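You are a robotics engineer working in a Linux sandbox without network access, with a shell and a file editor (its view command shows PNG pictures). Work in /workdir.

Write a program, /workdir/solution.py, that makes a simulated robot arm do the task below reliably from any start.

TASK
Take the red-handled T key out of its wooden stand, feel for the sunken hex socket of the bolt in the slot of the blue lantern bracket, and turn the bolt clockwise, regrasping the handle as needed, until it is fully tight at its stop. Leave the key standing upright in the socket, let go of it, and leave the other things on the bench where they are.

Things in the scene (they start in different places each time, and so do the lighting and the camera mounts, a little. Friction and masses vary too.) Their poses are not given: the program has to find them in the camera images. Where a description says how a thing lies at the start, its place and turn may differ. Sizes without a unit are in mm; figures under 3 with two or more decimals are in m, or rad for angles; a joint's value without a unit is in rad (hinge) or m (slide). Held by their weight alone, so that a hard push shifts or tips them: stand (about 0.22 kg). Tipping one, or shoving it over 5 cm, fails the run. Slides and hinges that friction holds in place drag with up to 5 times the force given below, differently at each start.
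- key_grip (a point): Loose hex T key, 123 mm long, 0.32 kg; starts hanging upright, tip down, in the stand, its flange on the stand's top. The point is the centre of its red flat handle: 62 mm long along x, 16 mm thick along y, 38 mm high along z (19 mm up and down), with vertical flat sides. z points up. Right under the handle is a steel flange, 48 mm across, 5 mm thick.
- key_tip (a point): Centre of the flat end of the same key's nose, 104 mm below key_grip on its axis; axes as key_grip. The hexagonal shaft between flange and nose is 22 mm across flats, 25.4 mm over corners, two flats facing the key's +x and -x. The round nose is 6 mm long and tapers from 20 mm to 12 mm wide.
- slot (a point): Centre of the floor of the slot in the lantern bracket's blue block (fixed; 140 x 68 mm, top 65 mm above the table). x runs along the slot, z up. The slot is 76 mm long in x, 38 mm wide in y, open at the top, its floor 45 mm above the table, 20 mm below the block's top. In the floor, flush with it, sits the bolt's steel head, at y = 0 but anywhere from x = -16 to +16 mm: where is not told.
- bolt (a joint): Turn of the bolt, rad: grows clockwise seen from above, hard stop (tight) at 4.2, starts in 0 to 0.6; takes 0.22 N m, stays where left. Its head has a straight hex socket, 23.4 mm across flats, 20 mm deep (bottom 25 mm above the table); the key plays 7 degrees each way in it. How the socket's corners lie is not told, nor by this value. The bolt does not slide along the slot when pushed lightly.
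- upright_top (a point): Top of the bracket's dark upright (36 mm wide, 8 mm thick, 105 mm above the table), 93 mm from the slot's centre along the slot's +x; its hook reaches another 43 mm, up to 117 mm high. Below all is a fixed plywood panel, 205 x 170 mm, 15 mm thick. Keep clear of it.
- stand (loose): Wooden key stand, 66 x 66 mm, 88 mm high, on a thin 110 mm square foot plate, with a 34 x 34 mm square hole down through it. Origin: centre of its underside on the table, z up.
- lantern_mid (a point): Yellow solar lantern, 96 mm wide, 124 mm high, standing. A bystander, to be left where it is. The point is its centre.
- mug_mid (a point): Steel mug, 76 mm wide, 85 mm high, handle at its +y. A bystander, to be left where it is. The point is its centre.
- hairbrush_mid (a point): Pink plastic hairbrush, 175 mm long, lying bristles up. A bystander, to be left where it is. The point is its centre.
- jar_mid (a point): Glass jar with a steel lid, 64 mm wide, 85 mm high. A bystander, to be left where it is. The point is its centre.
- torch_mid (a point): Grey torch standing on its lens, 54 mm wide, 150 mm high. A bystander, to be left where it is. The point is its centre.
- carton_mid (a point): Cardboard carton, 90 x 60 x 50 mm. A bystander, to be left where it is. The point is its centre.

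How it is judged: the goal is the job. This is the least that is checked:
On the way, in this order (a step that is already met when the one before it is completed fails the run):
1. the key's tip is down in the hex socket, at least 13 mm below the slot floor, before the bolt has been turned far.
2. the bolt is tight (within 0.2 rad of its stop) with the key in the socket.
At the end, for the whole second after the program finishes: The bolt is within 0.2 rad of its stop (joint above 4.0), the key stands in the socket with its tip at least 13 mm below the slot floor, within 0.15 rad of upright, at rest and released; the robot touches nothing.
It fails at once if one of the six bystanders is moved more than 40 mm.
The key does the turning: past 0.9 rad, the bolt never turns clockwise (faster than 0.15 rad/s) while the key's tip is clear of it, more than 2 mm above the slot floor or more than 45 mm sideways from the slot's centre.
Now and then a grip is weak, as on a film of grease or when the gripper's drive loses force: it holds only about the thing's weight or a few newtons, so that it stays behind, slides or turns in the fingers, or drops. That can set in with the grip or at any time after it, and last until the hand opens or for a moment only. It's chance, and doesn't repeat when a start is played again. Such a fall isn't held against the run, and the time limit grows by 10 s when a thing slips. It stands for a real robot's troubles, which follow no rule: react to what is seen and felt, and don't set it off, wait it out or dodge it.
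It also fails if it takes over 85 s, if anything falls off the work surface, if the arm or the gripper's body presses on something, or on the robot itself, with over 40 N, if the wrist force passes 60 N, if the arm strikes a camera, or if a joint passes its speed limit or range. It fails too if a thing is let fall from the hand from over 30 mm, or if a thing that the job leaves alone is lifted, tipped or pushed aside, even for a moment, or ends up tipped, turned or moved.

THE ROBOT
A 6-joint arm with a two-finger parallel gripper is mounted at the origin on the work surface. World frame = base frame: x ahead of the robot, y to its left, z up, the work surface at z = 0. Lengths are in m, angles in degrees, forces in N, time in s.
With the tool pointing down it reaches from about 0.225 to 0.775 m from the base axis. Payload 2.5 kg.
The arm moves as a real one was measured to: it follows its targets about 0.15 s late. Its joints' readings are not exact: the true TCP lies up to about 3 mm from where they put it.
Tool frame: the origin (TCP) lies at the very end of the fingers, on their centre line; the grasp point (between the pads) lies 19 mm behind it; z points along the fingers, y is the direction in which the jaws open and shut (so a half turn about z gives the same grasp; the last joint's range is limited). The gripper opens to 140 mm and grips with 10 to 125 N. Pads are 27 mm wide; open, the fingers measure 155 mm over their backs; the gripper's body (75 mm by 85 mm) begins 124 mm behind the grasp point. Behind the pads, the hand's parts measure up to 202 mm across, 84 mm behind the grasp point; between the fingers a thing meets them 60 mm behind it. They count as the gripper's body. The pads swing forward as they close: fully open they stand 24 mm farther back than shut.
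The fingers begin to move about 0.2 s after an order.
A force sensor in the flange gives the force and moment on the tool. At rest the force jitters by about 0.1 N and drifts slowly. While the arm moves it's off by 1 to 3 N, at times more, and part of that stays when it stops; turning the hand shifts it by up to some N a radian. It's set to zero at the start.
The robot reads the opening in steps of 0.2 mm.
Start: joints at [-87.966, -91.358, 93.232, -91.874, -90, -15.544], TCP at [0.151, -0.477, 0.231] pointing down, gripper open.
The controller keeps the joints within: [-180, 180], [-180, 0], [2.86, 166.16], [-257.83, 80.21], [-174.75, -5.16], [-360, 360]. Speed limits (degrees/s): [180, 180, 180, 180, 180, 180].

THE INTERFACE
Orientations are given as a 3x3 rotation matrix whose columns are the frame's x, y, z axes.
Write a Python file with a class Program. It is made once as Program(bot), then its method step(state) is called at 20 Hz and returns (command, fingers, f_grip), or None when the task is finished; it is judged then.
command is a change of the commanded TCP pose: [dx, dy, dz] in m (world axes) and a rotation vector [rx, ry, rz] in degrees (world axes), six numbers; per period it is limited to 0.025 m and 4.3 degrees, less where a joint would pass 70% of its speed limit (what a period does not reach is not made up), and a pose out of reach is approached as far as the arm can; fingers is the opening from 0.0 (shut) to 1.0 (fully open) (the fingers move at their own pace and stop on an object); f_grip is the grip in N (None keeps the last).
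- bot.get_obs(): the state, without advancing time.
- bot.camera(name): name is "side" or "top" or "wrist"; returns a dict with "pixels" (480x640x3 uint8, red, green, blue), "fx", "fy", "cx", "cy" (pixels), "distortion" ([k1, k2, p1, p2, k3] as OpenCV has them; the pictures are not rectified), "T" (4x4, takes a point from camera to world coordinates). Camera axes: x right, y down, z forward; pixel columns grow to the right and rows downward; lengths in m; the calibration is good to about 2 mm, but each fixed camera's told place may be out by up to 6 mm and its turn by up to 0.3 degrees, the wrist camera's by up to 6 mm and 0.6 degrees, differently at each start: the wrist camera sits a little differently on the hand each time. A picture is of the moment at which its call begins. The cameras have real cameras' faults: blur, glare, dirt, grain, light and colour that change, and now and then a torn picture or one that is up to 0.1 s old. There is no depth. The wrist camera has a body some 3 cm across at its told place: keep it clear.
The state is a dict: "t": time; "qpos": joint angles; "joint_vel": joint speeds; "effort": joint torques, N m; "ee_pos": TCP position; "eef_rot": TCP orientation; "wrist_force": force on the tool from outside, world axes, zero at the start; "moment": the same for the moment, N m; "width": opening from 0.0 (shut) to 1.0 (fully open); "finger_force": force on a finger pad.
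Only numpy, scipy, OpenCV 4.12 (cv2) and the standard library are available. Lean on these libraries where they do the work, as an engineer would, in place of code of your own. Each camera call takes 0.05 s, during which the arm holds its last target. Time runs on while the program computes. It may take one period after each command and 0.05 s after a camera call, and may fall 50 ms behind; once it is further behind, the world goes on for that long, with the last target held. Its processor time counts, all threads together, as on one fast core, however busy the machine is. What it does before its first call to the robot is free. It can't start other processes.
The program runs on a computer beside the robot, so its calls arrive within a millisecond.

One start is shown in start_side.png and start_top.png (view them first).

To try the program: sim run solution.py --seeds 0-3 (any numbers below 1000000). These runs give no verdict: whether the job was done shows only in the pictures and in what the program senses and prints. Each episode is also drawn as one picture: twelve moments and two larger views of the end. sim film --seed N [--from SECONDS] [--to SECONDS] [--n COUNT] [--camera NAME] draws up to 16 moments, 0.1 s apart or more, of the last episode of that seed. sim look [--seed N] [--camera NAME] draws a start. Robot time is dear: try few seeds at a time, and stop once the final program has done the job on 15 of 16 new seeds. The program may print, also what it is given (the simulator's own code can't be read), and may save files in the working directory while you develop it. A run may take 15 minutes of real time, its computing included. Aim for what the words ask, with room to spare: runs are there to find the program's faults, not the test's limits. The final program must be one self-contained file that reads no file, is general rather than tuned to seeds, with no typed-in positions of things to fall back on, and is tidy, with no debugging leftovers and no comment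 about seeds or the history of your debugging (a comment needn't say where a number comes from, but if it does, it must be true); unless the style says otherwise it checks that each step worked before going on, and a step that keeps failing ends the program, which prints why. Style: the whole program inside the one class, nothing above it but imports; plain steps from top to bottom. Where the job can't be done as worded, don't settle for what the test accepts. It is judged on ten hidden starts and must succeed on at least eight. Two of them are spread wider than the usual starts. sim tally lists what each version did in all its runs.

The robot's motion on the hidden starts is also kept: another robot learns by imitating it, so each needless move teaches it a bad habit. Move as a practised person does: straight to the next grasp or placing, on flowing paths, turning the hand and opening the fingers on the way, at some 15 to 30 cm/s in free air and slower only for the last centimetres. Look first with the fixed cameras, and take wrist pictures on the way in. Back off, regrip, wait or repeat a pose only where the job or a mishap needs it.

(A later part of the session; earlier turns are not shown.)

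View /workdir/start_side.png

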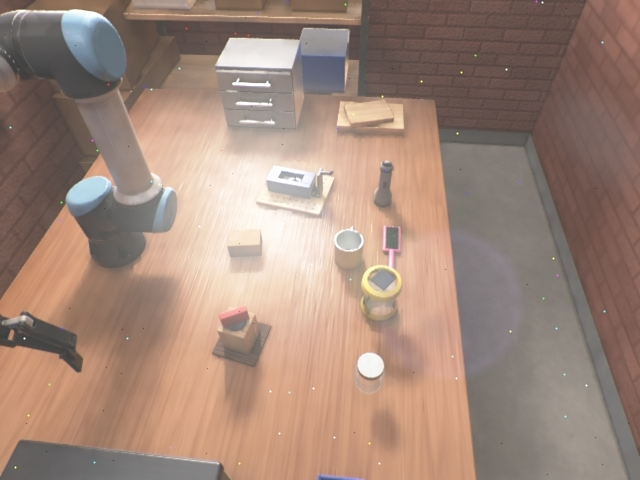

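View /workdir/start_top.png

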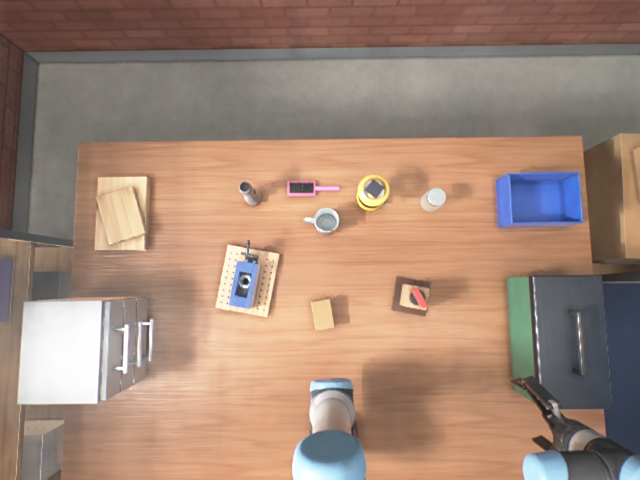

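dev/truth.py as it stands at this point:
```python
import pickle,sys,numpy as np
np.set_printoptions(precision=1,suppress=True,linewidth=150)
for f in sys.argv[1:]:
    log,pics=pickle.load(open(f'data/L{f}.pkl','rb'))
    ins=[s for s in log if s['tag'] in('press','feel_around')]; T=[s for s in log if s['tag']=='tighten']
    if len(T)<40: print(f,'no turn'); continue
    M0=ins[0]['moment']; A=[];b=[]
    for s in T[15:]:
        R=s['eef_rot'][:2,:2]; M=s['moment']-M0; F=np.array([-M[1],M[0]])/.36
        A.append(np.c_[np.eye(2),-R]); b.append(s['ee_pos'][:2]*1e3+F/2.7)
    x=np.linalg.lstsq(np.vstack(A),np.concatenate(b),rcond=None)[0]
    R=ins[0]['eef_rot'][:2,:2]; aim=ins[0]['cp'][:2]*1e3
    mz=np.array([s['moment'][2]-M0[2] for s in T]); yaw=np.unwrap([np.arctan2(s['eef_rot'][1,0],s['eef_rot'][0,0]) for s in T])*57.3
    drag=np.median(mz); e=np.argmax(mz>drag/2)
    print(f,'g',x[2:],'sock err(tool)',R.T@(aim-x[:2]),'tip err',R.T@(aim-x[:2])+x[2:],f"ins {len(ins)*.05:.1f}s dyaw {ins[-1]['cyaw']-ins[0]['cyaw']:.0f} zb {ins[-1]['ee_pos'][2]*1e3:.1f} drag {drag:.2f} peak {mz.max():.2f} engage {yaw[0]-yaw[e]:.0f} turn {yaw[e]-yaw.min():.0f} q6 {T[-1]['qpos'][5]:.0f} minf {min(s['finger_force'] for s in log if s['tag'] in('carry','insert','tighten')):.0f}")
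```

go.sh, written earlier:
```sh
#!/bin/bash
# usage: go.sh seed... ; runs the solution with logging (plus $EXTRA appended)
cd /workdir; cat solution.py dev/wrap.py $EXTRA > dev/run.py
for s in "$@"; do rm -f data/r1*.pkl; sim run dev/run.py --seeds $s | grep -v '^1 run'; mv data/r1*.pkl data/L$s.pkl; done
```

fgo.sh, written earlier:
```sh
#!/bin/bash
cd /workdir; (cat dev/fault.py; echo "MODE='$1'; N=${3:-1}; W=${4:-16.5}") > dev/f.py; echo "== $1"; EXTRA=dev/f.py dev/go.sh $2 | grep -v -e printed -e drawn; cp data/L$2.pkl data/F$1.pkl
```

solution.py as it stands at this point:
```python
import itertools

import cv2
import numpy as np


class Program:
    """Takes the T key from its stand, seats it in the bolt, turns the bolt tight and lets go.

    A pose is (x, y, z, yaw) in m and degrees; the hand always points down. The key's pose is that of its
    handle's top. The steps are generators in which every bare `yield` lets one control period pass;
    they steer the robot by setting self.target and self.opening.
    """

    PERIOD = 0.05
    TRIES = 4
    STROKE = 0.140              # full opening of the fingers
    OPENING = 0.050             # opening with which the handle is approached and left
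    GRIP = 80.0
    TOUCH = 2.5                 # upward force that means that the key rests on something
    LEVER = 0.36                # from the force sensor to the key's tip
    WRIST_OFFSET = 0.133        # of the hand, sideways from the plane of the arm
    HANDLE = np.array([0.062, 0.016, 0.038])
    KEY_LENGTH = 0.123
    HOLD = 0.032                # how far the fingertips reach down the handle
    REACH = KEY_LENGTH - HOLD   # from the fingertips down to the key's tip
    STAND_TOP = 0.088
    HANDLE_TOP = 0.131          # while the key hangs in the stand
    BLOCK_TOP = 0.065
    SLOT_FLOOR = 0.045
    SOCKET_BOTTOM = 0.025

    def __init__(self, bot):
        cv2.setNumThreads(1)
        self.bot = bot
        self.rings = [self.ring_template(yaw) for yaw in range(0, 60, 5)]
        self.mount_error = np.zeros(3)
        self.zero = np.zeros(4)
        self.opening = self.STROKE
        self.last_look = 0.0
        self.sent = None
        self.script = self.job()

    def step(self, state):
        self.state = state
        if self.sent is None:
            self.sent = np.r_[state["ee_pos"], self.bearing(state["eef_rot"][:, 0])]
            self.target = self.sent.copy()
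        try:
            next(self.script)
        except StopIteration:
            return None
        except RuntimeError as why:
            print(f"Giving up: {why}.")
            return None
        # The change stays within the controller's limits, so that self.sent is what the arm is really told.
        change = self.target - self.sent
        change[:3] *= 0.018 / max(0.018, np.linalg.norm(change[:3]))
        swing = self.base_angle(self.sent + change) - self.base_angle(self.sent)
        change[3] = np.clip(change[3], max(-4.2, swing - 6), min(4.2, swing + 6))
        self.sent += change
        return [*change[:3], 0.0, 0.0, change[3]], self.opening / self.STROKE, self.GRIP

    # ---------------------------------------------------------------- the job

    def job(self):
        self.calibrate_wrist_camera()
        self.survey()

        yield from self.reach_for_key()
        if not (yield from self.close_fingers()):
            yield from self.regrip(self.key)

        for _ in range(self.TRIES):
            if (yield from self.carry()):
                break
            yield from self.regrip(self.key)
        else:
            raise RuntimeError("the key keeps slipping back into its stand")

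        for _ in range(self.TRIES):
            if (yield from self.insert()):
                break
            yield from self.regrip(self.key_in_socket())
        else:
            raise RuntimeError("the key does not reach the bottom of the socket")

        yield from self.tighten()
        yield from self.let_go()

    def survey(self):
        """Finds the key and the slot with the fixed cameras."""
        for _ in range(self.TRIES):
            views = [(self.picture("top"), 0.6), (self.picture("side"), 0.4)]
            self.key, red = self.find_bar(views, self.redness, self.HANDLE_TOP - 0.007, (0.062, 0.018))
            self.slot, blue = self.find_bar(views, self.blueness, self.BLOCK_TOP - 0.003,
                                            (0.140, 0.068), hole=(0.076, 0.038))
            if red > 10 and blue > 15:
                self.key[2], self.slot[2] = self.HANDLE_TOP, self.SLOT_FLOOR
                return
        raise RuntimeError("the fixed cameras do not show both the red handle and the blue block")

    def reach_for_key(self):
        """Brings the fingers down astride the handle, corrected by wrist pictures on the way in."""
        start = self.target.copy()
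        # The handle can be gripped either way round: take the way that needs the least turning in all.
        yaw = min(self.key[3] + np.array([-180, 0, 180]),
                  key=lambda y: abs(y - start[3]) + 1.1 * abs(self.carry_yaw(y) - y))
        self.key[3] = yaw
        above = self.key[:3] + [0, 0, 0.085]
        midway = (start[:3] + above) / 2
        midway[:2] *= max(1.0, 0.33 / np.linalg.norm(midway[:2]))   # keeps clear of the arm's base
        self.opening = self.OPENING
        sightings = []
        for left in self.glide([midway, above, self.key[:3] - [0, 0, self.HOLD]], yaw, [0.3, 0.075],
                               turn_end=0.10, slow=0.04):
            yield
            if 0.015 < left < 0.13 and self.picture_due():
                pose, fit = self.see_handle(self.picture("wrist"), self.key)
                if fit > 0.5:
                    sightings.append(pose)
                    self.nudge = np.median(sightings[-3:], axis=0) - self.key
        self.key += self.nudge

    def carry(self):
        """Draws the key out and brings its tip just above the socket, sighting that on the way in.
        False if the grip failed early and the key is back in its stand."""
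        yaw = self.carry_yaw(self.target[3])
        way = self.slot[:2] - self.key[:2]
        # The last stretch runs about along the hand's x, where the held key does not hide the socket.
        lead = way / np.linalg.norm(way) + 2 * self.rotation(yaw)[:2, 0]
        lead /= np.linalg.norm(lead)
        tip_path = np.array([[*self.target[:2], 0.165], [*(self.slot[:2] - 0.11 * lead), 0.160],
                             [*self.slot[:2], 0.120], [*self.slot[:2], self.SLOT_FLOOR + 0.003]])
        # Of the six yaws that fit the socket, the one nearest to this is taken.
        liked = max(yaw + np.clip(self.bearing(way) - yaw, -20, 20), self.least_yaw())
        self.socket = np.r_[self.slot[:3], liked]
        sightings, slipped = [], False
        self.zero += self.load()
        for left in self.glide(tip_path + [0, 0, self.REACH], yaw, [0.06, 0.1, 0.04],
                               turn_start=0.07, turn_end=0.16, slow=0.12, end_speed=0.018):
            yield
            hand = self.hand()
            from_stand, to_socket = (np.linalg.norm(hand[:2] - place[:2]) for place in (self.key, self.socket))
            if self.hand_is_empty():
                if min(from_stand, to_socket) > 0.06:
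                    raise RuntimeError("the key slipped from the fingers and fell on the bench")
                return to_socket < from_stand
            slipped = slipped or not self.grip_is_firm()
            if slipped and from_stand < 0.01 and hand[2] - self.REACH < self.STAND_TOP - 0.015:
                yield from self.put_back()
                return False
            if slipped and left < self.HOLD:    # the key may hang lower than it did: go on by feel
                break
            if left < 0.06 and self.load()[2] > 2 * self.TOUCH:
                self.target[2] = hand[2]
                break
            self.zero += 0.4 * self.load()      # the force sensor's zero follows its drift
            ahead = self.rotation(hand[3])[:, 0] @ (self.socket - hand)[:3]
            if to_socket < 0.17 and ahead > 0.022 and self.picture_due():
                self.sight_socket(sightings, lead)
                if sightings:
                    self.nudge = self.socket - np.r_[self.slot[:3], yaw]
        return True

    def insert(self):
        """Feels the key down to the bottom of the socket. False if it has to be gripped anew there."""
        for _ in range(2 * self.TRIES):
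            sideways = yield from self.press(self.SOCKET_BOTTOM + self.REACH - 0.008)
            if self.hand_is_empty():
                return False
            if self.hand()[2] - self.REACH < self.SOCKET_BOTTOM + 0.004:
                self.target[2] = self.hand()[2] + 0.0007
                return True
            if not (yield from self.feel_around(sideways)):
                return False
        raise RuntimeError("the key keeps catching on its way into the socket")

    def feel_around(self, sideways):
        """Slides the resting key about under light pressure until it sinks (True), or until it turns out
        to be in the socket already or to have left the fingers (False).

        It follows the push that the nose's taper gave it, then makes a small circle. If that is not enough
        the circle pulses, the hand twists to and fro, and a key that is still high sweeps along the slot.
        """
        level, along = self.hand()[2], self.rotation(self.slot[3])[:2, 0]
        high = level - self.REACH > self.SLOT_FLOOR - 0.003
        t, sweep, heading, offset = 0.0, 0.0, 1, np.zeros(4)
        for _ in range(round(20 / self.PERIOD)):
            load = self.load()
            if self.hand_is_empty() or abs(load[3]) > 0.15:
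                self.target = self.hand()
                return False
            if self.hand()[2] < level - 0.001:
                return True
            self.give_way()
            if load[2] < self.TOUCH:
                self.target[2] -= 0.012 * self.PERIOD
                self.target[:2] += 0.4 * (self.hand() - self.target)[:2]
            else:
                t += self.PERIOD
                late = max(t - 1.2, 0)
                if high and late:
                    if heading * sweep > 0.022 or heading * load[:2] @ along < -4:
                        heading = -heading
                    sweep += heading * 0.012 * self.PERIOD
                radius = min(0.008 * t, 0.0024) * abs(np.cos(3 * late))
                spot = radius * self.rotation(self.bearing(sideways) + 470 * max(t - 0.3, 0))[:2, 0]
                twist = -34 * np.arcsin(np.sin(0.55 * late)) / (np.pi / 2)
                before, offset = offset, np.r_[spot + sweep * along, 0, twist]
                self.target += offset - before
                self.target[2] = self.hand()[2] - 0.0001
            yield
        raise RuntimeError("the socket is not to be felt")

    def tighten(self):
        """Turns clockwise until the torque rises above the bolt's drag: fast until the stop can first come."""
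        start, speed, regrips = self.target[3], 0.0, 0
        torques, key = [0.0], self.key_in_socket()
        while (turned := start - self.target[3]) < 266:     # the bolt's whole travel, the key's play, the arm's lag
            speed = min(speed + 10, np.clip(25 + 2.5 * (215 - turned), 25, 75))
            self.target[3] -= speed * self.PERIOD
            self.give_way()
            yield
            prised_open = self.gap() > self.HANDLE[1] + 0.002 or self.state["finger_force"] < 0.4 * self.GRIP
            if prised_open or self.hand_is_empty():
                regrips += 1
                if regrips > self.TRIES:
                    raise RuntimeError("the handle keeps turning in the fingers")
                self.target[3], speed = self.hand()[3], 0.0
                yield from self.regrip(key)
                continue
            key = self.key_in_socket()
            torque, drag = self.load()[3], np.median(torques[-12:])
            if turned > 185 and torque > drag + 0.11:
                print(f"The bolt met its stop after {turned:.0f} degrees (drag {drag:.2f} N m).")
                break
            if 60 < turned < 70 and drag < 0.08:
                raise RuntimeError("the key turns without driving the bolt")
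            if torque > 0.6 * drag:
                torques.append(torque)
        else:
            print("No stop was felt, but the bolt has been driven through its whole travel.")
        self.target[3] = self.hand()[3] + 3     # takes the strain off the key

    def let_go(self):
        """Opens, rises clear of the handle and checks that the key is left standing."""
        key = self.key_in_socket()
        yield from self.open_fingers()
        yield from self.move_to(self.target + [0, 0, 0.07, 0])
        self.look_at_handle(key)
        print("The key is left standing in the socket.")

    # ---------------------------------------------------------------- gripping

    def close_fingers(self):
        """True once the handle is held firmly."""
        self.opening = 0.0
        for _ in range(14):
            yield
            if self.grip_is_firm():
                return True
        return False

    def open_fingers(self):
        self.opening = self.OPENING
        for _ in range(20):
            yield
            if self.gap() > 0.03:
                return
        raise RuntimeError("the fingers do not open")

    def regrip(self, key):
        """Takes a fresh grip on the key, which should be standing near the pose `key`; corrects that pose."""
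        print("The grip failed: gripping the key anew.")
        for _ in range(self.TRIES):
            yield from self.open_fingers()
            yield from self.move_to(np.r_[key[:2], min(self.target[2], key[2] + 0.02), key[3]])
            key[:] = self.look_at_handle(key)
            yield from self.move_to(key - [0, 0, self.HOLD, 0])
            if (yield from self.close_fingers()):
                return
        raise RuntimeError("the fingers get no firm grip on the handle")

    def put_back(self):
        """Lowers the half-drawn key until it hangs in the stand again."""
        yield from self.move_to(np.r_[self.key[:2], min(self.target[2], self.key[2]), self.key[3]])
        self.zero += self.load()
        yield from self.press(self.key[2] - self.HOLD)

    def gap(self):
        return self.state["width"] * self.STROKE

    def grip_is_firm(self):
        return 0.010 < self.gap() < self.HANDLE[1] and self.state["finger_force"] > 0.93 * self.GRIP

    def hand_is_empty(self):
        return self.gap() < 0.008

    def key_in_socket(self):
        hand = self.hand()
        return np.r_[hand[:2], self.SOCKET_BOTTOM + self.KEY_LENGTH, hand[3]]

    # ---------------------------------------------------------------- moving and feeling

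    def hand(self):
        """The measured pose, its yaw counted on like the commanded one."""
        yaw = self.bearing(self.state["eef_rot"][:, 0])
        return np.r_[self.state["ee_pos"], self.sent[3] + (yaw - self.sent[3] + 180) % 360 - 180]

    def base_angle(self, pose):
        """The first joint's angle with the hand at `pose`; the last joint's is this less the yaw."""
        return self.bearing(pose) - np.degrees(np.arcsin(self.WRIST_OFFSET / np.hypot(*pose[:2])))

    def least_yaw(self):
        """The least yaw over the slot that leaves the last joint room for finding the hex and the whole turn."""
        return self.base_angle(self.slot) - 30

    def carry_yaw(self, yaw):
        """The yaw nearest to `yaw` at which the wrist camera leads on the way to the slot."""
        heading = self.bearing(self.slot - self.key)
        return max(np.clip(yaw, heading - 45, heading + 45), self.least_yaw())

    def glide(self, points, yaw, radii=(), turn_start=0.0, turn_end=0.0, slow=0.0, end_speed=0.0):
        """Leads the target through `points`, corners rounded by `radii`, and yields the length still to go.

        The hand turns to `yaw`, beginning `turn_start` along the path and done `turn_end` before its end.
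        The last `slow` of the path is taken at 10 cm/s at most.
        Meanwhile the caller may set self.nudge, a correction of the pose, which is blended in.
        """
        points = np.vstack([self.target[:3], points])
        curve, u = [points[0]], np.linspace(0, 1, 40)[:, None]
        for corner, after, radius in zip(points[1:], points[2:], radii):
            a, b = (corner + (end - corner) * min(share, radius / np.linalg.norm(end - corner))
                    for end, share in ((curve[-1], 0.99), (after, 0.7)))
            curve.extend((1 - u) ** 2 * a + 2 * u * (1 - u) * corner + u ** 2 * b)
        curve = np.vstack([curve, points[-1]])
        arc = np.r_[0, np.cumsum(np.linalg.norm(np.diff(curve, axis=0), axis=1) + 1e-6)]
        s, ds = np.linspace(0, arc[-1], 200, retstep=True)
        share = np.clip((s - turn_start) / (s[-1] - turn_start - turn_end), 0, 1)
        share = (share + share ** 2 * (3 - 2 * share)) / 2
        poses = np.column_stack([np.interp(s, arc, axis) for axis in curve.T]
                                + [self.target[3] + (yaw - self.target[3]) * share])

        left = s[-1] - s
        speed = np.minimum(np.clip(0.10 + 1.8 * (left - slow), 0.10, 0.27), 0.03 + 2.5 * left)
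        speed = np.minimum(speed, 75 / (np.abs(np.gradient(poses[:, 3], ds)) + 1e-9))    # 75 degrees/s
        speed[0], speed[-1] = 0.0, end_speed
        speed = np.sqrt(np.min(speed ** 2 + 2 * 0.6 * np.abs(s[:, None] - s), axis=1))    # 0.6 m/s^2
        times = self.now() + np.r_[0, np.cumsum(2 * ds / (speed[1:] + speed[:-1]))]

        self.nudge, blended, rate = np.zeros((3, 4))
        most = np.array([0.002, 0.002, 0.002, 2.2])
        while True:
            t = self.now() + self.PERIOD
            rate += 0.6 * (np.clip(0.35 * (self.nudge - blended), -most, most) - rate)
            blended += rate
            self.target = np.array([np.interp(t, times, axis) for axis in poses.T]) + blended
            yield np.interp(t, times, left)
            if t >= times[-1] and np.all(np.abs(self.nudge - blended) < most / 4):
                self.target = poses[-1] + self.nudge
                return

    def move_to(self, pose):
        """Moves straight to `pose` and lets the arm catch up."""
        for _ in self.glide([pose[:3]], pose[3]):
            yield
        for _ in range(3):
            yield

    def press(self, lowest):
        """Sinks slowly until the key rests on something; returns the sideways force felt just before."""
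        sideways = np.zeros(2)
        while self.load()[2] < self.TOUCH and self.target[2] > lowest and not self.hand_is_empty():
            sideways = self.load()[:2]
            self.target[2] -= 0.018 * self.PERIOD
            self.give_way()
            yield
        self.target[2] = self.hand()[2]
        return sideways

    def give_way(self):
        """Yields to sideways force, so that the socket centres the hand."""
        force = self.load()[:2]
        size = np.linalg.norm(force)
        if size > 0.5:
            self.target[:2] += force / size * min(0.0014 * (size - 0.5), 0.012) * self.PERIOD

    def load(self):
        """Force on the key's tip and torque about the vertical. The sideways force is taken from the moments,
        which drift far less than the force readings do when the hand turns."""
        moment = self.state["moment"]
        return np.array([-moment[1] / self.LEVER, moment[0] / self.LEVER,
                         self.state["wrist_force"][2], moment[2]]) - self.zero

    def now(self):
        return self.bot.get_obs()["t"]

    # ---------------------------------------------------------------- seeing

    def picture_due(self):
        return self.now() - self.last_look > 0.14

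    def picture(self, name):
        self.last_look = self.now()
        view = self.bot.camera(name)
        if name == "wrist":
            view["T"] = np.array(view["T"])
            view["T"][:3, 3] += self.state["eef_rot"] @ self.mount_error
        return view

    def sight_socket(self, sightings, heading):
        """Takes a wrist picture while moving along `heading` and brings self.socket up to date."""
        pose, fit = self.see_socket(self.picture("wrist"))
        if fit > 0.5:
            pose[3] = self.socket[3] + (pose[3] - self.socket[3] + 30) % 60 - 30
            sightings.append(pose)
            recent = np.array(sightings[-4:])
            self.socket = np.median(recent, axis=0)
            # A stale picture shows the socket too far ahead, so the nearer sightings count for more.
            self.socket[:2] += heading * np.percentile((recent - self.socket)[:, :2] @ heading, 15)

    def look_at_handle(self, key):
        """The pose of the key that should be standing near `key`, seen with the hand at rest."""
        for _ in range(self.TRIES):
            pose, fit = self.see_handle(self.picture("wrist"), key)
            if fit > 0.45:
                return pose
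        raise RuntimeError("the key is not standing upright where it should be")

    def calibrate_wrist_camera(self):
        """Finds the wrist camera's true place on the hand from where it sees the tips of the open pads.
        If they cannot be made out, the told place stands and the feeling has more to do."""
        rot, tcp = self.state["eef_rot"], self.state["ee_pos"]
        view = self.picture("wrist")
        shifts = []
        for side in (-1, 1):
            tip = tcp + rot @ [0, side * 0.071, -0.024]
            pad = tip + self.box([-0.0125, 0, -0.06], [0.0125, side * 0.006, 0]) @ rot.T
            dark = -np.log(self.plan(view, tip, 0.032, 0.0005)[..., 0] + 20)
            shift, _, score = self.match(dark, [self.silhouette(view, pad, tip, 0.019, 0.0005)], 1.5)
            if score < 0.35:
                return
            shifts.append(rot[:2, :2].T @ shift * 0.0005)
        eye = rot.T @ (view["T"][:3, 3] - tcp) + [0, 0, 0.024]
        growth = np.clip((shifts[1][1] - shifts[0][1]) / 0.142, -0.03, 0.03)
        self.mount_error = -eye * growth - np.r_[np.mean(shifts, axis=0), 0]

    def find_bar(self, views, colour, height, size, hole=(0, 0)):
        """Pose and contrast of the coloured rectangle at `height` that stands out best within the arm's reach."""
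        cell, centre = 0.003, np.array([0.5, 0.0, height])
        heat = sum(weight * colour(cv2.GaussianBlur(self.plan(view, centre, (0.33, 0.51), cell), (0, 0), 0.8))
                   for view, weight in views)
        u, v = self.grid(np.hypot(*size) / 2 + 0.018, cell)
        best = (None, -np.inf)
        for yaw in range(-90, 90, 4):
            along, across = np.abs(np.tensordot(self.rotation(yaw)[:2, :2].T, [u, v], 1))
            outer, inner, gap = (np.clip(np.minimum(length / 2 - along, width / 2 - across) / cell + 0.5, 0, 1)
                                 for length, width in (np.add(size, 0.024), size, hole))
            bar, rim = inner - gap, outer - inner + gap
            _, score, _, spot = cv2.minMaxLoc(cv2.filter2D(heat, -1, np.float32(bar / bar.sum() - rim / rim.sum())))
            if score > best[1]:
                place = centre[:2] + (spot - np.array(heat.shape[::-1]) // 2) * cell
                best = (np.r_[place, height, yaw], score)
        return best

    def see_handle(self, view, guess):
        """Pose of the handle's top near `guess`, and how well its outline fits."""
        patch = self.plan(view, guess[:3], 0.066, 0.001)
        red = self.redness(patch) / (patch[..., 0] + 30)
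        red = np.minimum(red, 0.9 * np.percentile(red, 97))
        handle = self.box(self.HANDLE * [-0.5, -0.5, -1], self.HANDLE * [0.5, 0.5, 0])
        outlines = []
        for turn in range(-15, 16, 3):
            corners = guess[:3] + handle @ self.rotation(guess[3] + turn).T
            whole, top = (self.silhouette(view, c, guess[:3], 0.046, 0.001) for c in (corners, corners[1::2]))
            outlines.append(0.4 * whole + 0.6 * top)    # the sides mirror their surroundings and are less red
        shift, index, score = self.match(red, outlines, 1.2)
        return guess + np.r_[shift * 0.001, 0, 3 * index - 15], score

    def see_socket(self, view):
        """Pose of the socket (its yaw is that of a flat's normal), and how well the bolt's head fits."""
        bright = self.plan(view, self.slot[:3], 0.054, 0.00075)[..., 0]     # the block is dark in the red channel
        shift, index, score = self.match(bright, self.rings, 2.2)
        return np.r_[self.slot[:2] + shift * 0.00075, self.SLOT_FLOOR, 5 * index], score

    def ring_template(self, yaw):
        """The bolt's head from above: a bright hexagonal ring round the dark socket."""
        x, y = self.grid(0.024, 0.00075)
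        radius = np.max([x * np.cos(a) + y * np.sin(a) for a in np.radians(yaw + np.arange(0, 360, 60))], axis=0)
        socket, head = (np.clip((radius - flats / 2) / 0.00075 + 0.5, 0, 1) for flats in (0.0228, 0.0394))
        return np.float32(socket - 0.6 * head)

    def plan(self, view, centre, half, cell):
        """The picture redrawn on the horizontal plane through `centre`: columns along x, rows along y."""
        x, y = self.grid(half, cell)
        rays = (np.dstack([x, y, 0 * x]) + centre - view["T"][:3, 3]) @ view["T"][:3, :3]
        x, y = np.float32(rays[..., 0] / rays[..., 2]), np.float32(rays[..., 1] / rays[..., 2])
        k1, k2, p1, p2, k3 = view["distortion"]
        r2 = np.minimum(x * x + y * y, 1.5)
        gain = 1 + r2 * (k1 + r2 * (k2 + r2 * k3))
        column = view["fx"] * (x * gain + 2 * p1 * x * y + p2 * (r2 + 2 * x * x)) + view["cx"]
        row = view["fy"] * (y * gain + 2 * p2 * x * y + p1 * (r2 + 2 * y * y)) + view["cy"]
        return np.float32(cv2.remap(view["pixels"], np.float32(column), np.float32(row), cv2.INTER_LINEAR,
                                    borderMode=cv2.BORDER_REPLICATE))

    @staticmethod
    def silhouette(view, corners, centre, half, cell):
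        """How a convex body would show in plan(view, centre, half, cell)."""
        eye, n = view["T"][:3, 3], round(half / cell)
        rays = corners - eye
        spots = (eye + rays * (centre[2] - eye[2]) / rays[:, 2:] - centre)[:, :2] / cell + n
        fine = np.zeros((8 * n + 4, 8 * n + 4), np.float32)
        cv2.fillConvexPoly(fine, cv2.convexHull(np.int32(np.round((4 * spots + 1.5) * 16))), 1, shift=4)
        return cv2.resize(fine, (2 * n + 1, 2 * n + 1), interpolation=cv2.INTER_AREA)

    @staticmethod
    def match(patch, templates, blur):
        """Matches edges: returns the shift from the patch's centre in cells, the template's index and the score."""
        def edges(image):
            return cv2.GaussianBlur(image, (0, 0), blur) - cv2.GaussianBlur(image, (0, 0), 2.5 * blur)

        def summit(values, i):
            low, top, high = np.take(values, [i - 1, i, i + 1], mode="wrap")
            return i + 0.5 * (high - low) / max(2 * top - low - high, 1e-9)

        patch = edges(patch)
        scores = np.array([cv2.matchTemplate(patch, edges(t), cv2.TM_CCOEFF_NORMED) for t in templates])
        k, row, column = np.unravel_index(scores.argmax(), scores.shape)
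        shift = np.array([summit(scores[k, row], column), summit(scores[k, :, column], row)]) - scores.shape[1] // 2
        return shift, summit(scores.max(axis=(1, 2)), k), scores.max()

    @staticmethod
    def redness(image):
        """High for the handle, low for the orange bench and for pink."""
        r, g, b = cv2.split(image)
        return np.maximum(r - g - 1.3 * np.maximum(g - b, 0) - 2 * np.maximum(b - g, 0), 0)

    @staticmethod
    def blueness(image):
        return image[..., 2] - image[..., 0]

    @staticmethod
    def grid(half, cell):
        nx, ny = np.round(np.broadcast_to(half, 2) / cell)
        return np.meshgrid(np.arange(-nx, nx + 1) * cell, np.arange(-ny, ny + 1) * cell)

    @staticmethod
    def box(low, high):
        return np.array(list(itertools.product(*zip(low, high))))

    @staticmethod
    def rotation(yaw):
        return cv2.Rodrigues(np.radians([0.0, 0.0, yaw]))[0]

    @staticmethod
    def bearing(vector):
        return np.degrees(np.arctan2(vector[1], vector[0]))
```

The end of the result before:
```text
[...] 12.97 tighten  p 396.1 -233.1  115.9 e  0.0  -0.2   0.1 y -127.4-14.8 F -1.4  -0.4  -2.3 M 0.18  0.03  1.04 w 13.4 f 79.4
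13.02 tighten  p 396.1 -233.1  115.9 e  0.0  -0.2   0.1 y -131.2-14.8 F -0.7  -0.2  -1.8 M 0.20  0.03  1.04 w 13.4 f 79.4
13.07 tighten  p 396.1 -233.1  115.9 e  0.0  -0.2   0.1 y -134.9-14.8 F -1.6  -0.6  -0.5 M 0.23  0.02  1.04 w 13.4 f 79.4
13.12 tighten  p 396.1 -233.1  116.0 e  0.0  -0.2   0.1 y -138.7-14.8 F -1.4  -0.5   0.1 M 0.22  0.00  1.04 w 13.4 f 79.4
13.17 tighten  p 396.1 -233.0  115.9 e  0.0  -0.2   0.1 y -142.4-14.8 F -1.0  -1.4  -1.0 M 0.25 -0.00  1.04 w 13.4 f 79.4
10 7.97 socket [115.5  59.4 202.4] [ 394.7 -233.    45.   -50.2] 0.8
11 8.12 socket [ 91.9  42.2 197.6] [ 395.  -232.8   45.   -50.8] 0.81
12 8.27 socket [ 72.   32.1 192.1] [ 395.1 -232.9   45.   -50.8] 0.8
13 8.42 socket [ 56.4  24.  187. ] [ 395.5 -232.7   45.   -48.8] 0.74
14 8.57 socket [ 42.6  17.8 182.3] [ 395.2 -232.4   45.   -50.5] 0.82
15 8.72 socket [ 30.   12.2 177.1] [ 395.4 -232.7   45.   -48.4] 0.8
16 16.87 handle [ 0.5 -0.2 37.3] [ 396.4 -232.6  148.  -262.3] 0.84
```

```bash
cd /workdir; python - <<'E'
s=open('solution.py').read()
def rep(a,b):
    global s
    assert s.count(a)==1,a
    s=s.replace(a,b)
rep("twist = -34 * np.arcsin(np.sin(0.55 * late)) / (np.pi / 2)","twist = np.interp(late, [0.6, 1.6, 3.6, 7.4, 13.0, 18.6], [0, -12, 12, -34, 34, -34])")
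rep("round(20 / self.PERIOD)","round(24 / self.PERIOD)")
rep("min(0.008 * t, 0.0024)","min(0.009 * t, 0.0026)")
rep("self.target[2] = self.hand()[2] - 0.0001","self.target[2] = self.hand()[2] - 0.0001 + min(0.00003 * max(load[2] - 5, 0), 0.0004)")
rep("the hand twists to and fro, and a key that is still high sweeps along the slot.","the hand twists ever wider, and a key that is still high sweeps along the slot.")
open('solution.py','w').write(s)
E
S="1004 1003 31"; dev/go.sh $S | grep -v -e printed -e drawn; python dev/truth.py $S; dev/fgo.sh blind 17; dev/fgo.sh slide 15 2 16.3
```

```text
seed 1004: ran (18.13 s, 0.28 s of it while the program computed)
  peaks (forces smoothed over 0.04 s; joint_speed as a share of its limit): {'wrist_N': 18.38, 'joint_speed': 0.41}
    The bolt met its stop after 226 degrees (drag 1.06 N m).
    The key is left standing in the socket.
    reach_for_key@0.0 close_fingers@5.0 carry@5.4 press@9.8 feel_around@10.5 press@10.8 tighten@11.6 open_fingers@15.2 move_to@15.5 job@16.6
seed 1003: ran (19.87 s, 0.27 s of it while the program computed)
  peaks (forces smoothed over 0.04 s; joint_speed as a share of its limit): {'wrist_N': 11.2, 'joint_speed': 0.42}
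    The bolt met its stop after 257 degrees (drag 0.93 N m).
    The key is left standing in the socket.
    reach_for_key@0.0 close_fingers@4.8 carry@5.2 press@9.7 feel_around@10.3 press@11.3 tighten@12.1 open_fingers@17.0 move_to@17.3 job@18.4
seed 31: ran (17.79 s, 0.29 s of it while the program computed)
  peaks (forces smoothed over 0.04 s; joint_speed as a share of its limit): {'wrist_N': 25.11, 'joint_speed': 0.41}
    The bolt met its stop after 253 degrees (drag 0.54 N m).
    The key is left standing in the socket.
    reach_for_key@0.0 close_fingers@3.4 carry@3.8 press@8.1 feel_around@8.8 press@9.3 tighten@10.1 open_fingers@14.9 move_to@15.2 job@16.3
1004 g [ 0.1 -0.3] sock err(tool) [-1.1  0.7] tip err [-1.   0.3] ins 1.8s dyaw 0 zb 116.1 drag 1.05 peak 1.09 engage 11 turn 210 q6 225 minf 78
1003 g [-1.9 -0.2] sock err(tool) [ 0.3 -1.2] tip err [-1.6 -1.4] ins 2.4s dyaw 0 zb 118.0 drag 0.95 peak 0.98 engage 15 turn 238 q6 275 minf 78
31 g [0.5 0.2] sock err(tool) [1.2 1.2] tip err [1.7 1.4] ins 2.1s dyaw 0 zb 115.5 drag 0.58 peak 0.64 engage 11 turn 238 q6 208 minf 79
== blind
seed 17: ran (22.4 s, 0.25 s of it while the program computed)
  peaks (forces smoothed over 0.04 s; joint_speed as a share of its limit): {'wrist_N': 16.54, 'joint_speed': 0.41}
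    The bolt met its stop after 254 degrees (drag 0.78 N m).
    The key is left standing in the socket.
    reach_for_key@0.0 close_fingers@4.6 carry@5.0 press@8.7 feel_around@8.9 press@11.6 feel_around@11.8 press@12.3 feel_around@12.3 press@13.9 tighten@14.7 open_fingers@19.5 move_to@19.8 job@20.9
== slide
seed 15: ran (21.9 s, 0.25 s of it while the program computed)
  peaks (forces smoothed over 0.04 s; joint_speed as a share of its limit): {'wrist_N': 9.29, 'joint_speed': 0.41}
    The grip failed: gripping the key anew.
    The bolt met its stop after 223 degrees (drag 1.09 N m).
    The key is left standing in the socket.
    reach_for_key@0.0 close_fingers@4.5 carry@5.0 press@8.3 feel_around@8.8 press@9.8 feel_around@10.6 open_fingers@13.7 move_to@14.0 close_fingers@15.1 tighten@15.4 open_fingers@19.0 move_to@19.3 job@20.4
```

```bash
cd /workdir; sim run solution.py --seeds 2000-2007 | grep -v printed; sim run solution.py --seeds 2008-2015 | grep -v printed; sim tally | tail -1
```

```text
seed 2000: ran (19.99 s, 0.24 s of it while the program computed)
  peaks (forces smoothed over 0.04 s; joint_speed as a share of its limit): {'wrist_N': 19.74, 'joint_speed': 0.41}
    The grip failed: gripping the key anew.
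    The bolt met its stop after 242 degrees (drag 0.25 N m).
    The key is left standing in the socket.
seed 2001: ran (21.54 s, 0.24 s of it while the program computed)
  peaks (forces smoothed over 0.04 s; joint_speed as a share of its limit): {'wrist_N': 22.19, 'joint_speed': 0.41}
    The grip failed: gripping the key anew.
    The bolt met its stop after 243 degrees (drag 0.65 N m).
    The key is left standing in the socket.
seed 2002: ran (16.37 s, 0.23 s of it while the program computed)
  peaks (forces smoothed over 0.04 s; joint_speed as a share of its limit): {'wrist_N': 10.74, 'joint_speed': 0.41}
    The bolt met its stop after 251 degrees (drag 0.22 N m).
    The key is left standing in the socket.
seed 2003: ran (16.34 s, 0.24 s of it while the program computed)
  peaks (forces smoothed over 0.04 s; joint_speed as a share of its limit): {'wrist_N': 16.55, 'joint_speed': 0.41}
    The bolt met its stop after 246 degrees (drag 0.92 N m).
    The key is left standing in the socket.
seed 2004: ran (15.86 s, 0.21 s of it while the program computed)
  peaks (forces smoothed over 0.04 s; joint_speed as a share of its limit): {'wrist_N': 24.09, 'joint_speed': 0.41}
    The bolt met its stop after 231 degrees (drag 0.99 N m).
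    The key is left standing in the socket.
seed 2005: ran (16.79 s, 0.24 s of it while the program computed)
  peaks (forces smoothed over 0.04 s; joint_speed as a share of its limit): {'wrist_N': 20.15, 'joint_speed': 0.59}
    The bolt met its stop after 233 degrees (drag 0.67 N m).
    The key is left standing in the socket.
seed 2006: ran (19.31 s, 0.26 s of it while the program computed)
  peaks (forces smoothed over 0.04 s; joint_speed as a share of its limit): {'wrist_N': 22.4, 'joint_speed': 0.42}
    The bolt met its stop after 261 degrees (drag 1.02 N m).
    The key is left standing in the socket.
seed 2007: ran (16.71 s, 0.26 s of it while the program computed)
  peaks (forces smoothed over 0.04 s; joint_speed as a share of its limit): {'wrist_N': 13.61, 'joint_speed': 0.41}
    The bolt met its stop after 252 degrees (drag 0.91 N m).
    The key is left standing in the socket.
seed 2000 drawn, picture: /workdir/pics/film_82_2000.png
seed 2001 drawn, picture: /workdir/pics/film_82_2001.png
seed 2002 drawn, picture: /workdir/pics/film_82_2002.png
seed 2003 drawn, picture: /workdir/pics/film_82_2003.png
seed 2004 drawn, picture: /workdir/pics/film_82_2004.png
seed 2005 drawn, picture: /workdir/pics/film_82_2005.png
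seed 2006 drawn, picture: /workdir/pics/film_82_2006.png
seed 2007 drawn, picture: /workdir/pics/film_82_2007.png
8 run
seed 2008: ran (17.72 s, 0.23 s of it while the program computed)
  peaks (forces smoothed over 0.04 s; joint_speed as a share of its limit): {'wrist_N': 17.47, 'joint_speed': 0.41}
    The bolt met its stop after 228 degrees (drag 0.55 N m).
    The key is left standing in the socket.
seed 2009: ran (17.07 s, 0.27 s of it while the program computed)
  peaks (forces smoothed over 0.04 s; joint_speed as a share of its limit): {'wrist_N': 23.42, 'joint_speed': 0.41}
    The bolt met its stop after 232 degrees (drag 0.58 N m).
    The key is left standing in the socket.
seed 2010: ran (18.41 s, 0.26 s of it while the program computed)
  peaks (forces smoothed over 0.04 s; joint_speed as a share of its limit): {'wrist_N': 12.53, 'joint_speed': 0.41}
    The bolt met its stop after 257 degrees (drag 1.06 N m).
    The key is left standing in the socket.
seed 2011: ran (16.57 s, 0.23 s of it while the program computed)
  peaks (forces smoothed over 0.04 s; joint_speed as a share of its limit): {'wrist_N': 11.89, 'joint_speed': 0.41}
    The bolt met its stop after 249 degrees (drag 0.25 N m).
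    The key is left standing in the socket.
seed 2012: ran (17.54 s, 0.24 s of it while the program computed)
  peaks (forces smoothed over 0.04 s; joint_speed as a share of its limit): {'wrist_N': 13.05, 'joint_speed': 0.41}
    The bolt met its stop after 237 degrees (drag 0.33 N m).
    The key is left standing in the socket.
seed 2013: ran (16.22 s, 0.33 s of it while the program computed)
  peaks (forces smoothed over 0.04 s; joint_speed as a share of its limit): {'wrist_N': 17.8, 'joint_speed': 0.41}
    The bolt met its stop after 226 degrees (drag 0.55 N m).
    The key is left standing in the socket.
seed 2014: ran (18.22 s, 0.28 s of it while the program computed)
  peaks (forces smoothed over 0.04 s; joint_speed as a share of its limit): {'wrist_N': 15.58, 'joint_speed': 0.41}
    The bolt met its stop after 236 degrees (drag 0.58 N m).
    The key is left standing in the socket.
seed 2015: ran (16.06 s, 0.26 s of it while the program computed)
  peaks (forces smoothed over 0.04 s; joint_speed as a share of its limit): {'wrist_N': 12.03, 'joint_speed': 0.41}
    The bolt met its stop after 231 degrees (drag 0.49 N m).
    The key is left standing in the socket.
seed 2008 drawn, picture: /workdir/pics/film_90_2008.png
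seed 2009 drawn, picture: /workdir/pics/film_90_2009.png
seed 2010 drawn, picture: /workdir/pics/film_90_2010.png
seed 2011 drawn, picture: /workdir/pics/film_90_2011.png
seed 2012 drawn, picture: /workdir/pics/film_90_2012.png
seed 2013 drawn, picture: /workdir/pics/film_90_2013.png
seed 2014 drawn, picture: /workdir/pics/film_90_2014.png
seed 2015 drawn, picture: /workdir/pics/film_90_2015.png
8 run
version 26, solution.py as it stands: 16 runs, on seeds 2000-2015; peak wrist force 24 N, highest fall 0 mm, largest shift of a thing to be left alone 0 mm
```

```bash
cd /workdir; python - <<'E'
import cv2,glob,numpy as np
ims=[]
for s in range(2000,2016):
    im=cv2.imread(glob.glob(f'pics/film_*_{s}.png')[0]); h=im.shape[0]
    t=np.hstack([im[h-380:h-100,120:420],cv2.resize(im[h-340:h-110,760:1060],(365,280))]); cv2.putText(t,str(s),(5,20),0,.7,(0,255,0),2); ims.append(t)
ims+=[ims[0]*0]*2
cv2.imwrite('m.png',np.vstack([np.hstack(ims[i:i+3]) for i in range(0,18,3)]))
E
a=$(sim film --seed 2000 --from 3 --to 18 --n 16 --camera wrist | cut -d' ' -f2); b=$(sim film --seed 2001 --from 3 --to 18 --n 16 --camera wrist| cut -d' ' -f2); python -c "
import cv2,numpy as np
cv2.imwrite('m2.png',np.vstack([cv2.imread('$a'),cv2.imread('$b')]))"
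```

View /workdir/m.png

View /workdir/m2.png

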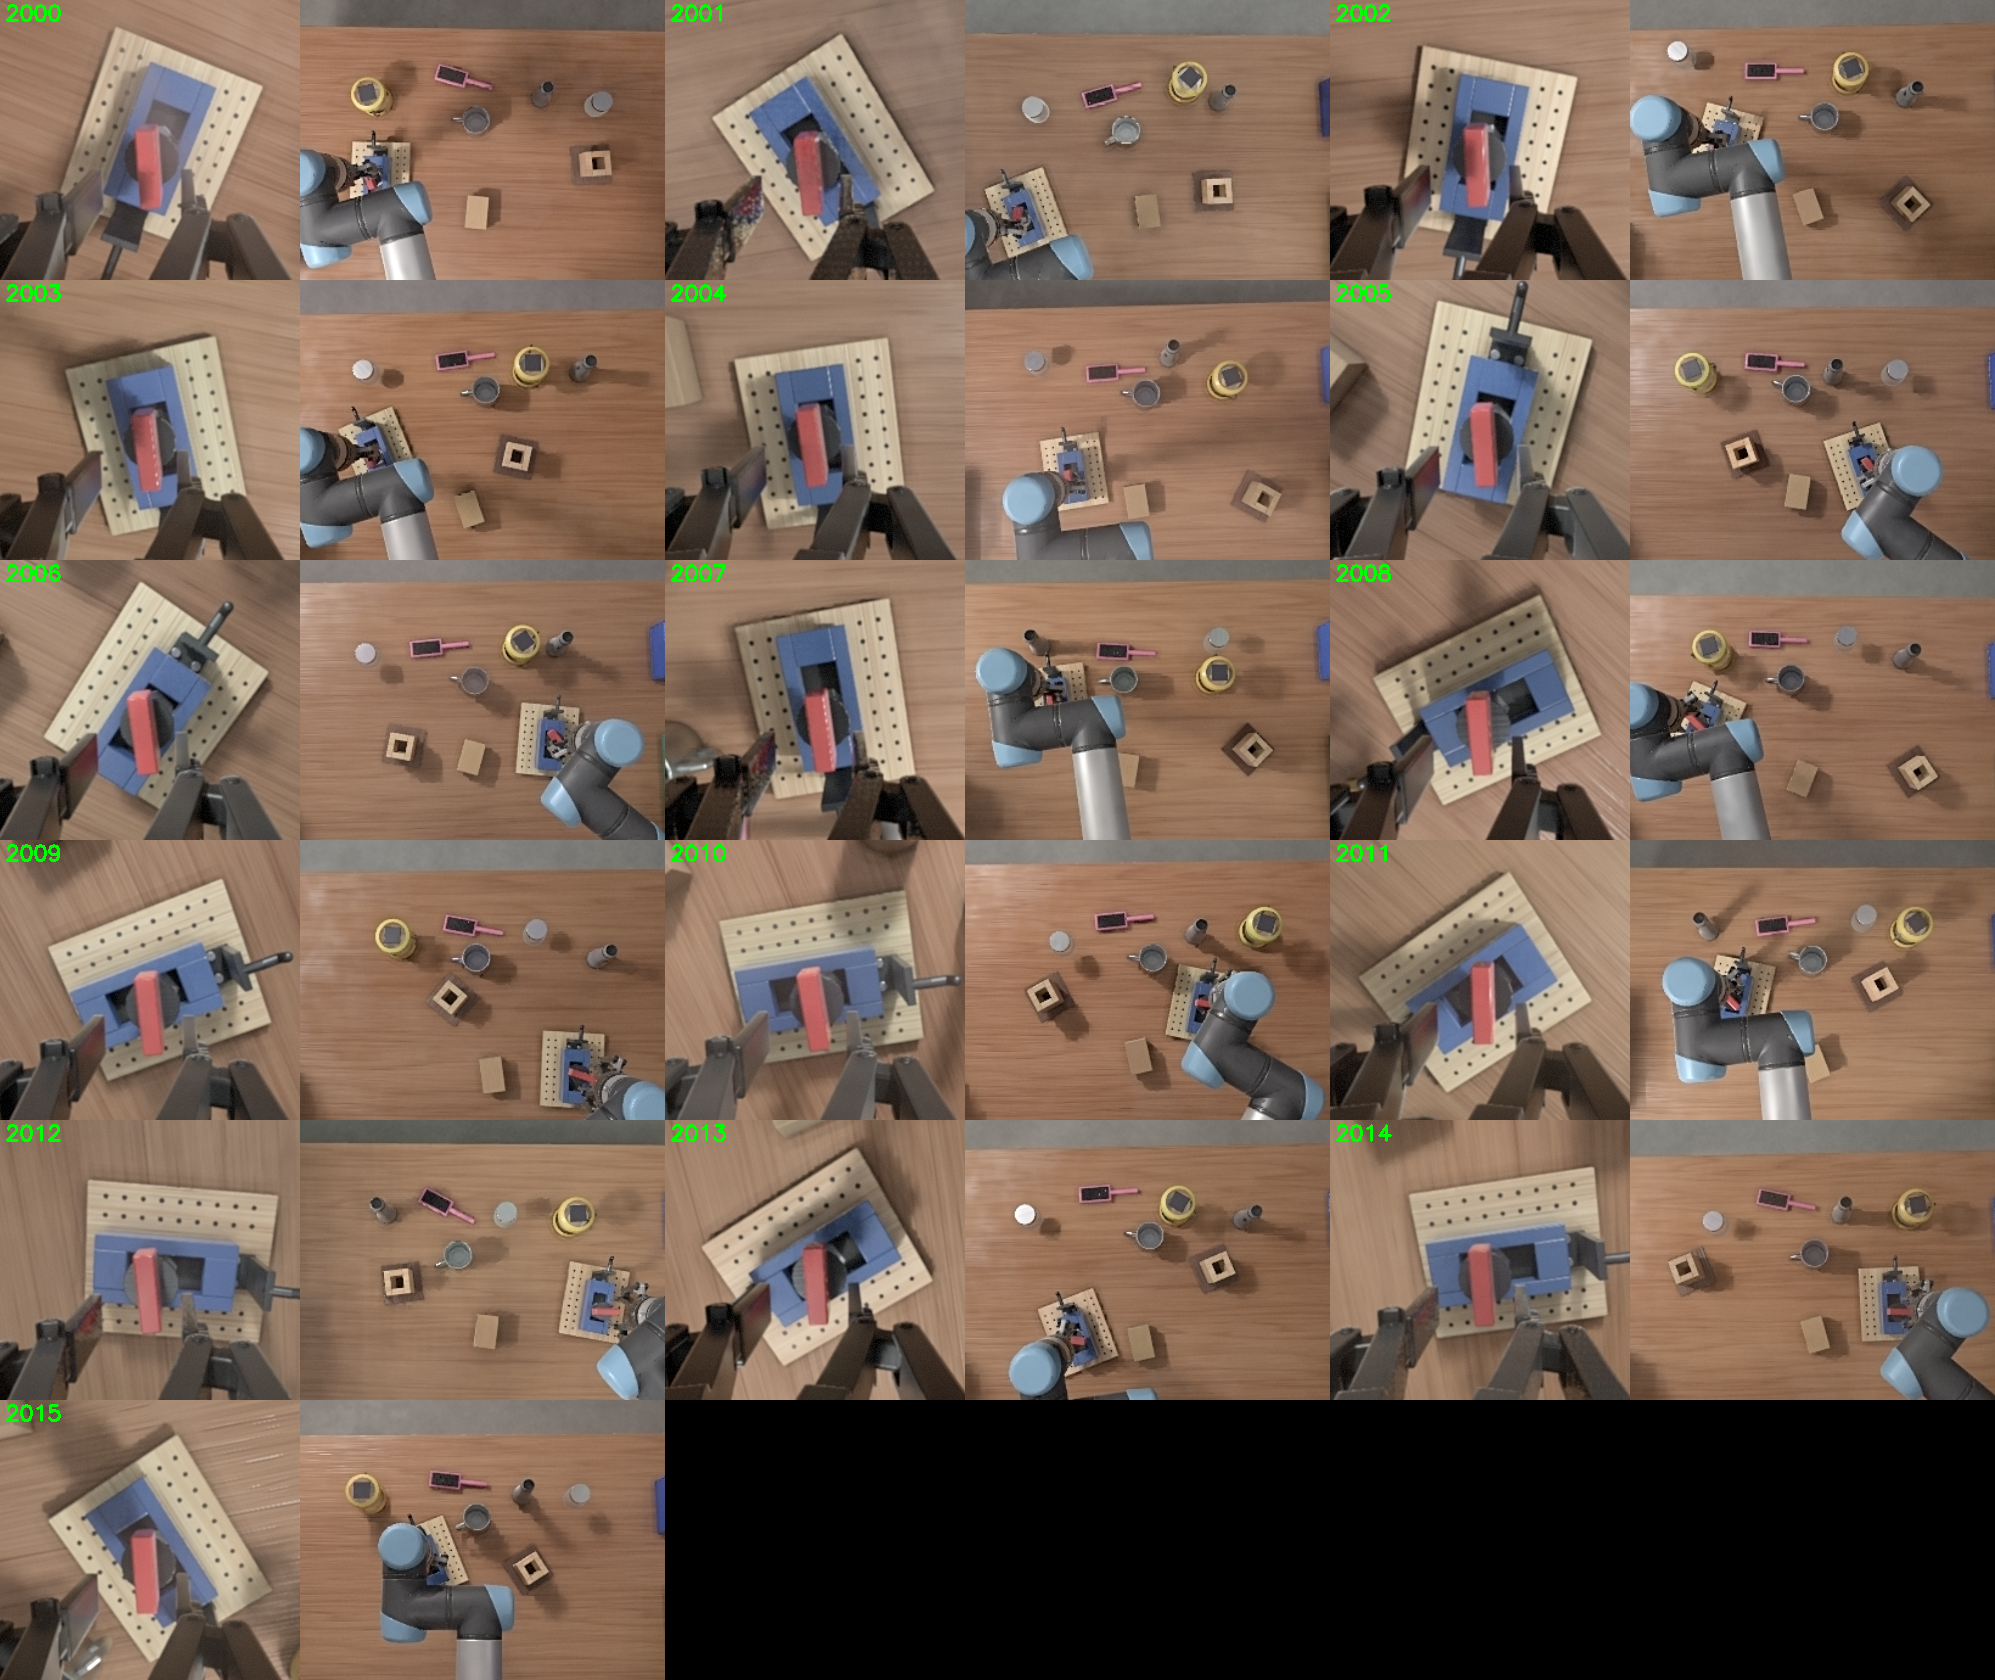

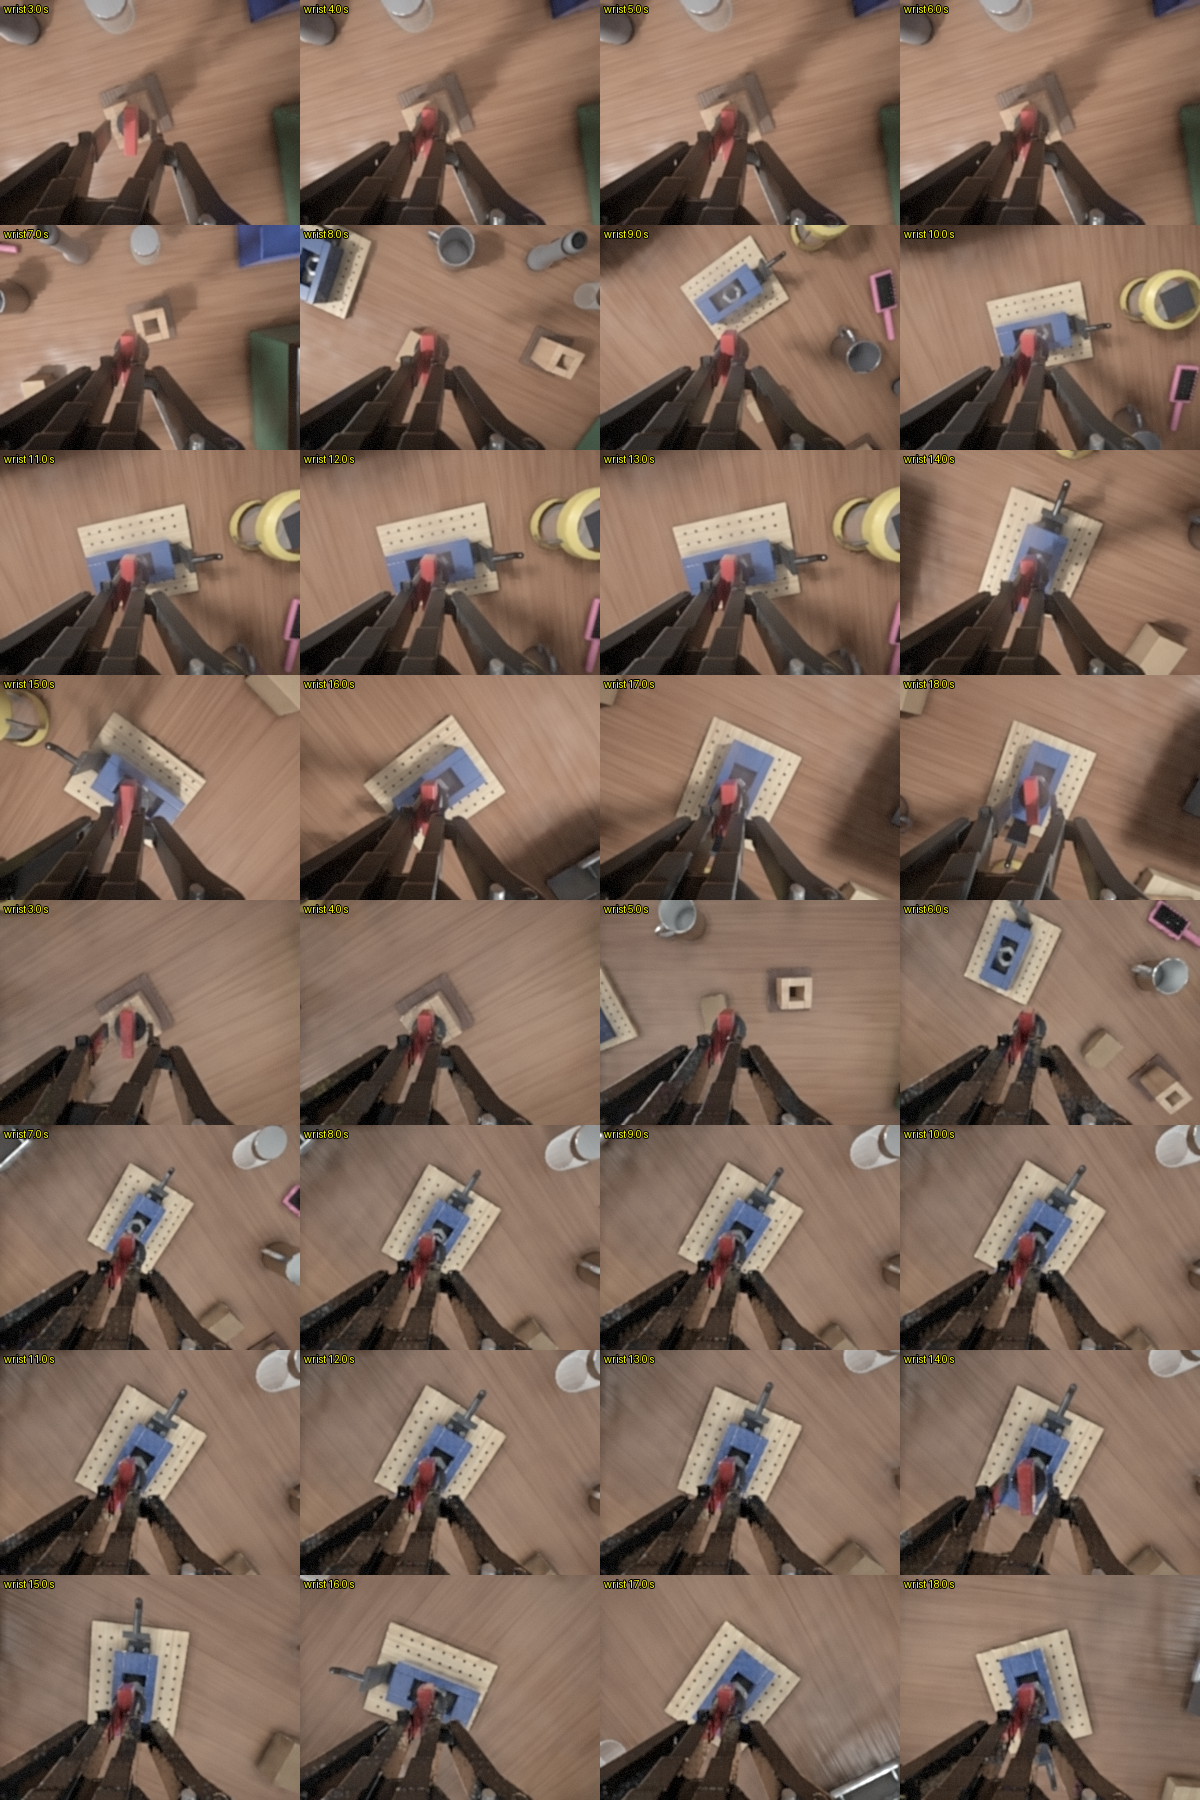

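```bash
cd /workdir && sim tally | tail -40; python3 -c "import ast;t=ast.parse(open('solution.py').read());print([type(n).__name__ for n in t.body])"; wc -l solution.py; grep -n -i -E "seed|open\(|imwrite|debug" solution.py
```

```text
versions 1-14: 41 runs
version 15, dev/run.py: 2 runs, on seeds 17,19; peak wrist force 21 N, highest fall 0 mm, largest shift of a thing to be left alone 0 mm
version 16, dev/run.py: 1 runs, on seeds 20; peak wrist force 9 N, highest fall 1 mm, largest shift of a thing to be left alone 0 mm
version 17, dev/run.py: 1 runs, on seeds 21; peak wrist force 16 N, highest fall 0 mm, largest shift of a thing to be left alone 0 mm
version 18, dev/run.py: 1 runs, on seeds 22; peak wrist force 15 N, highest fall 0 mm, largest shift of a thing to be left alone 0 mm
version 19, dev/run.py: 8 runs, on seeds 23-24,28,31,33-34,38-39; peak wrist force 26 N, highest fall 0 mm, largest shift of a thing to be left alone 0 mm
version 20, dev/run.py: 6 runs, on seeds 16,24-27,33; peak wrist force 21 N, highest fall 0 mm, largest shift of a thing to be left alone 0 mm
version 21, solution.py: 8 runs, on seeds 1000-1007; peak wrist force 23 N, highest fall 0 mm, largest shift of a thing to be left alone 0 mm
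version 22, dev/run.py: 1 runs, on seeds 1004; peak wrist force 18 N, highest fall 0 mm, largest shift of a thing to be left alone 0 mm
version 23, dev/run.py: 3 runs, on seeds 31,1003-1004; peak wrist force 25 N, highest fall 0 mm, largest shift of a thing to be left alone 0 mm
version 24, dev/run.py: 1 runs, on seeds 17; peak wrist force 16 N, highest fall 0 mm, largest shift of a thing to be left alone 0 mm
version 25, dev/run.py: 1 runs, on seeds 15; peak wrist force 9 N, highest fall 14 mm, largest shift of a thing to be left alone 0 mm
version 26, solution.py as it stands: 16 runs, on seeds 2000-2015; peak wrist force 24 N, highest fall 0 mm, largest shift of a thing to be left alone 0 mm
['Import', 'Import', 'Import', 'ClassDef']
558 solution.py
```

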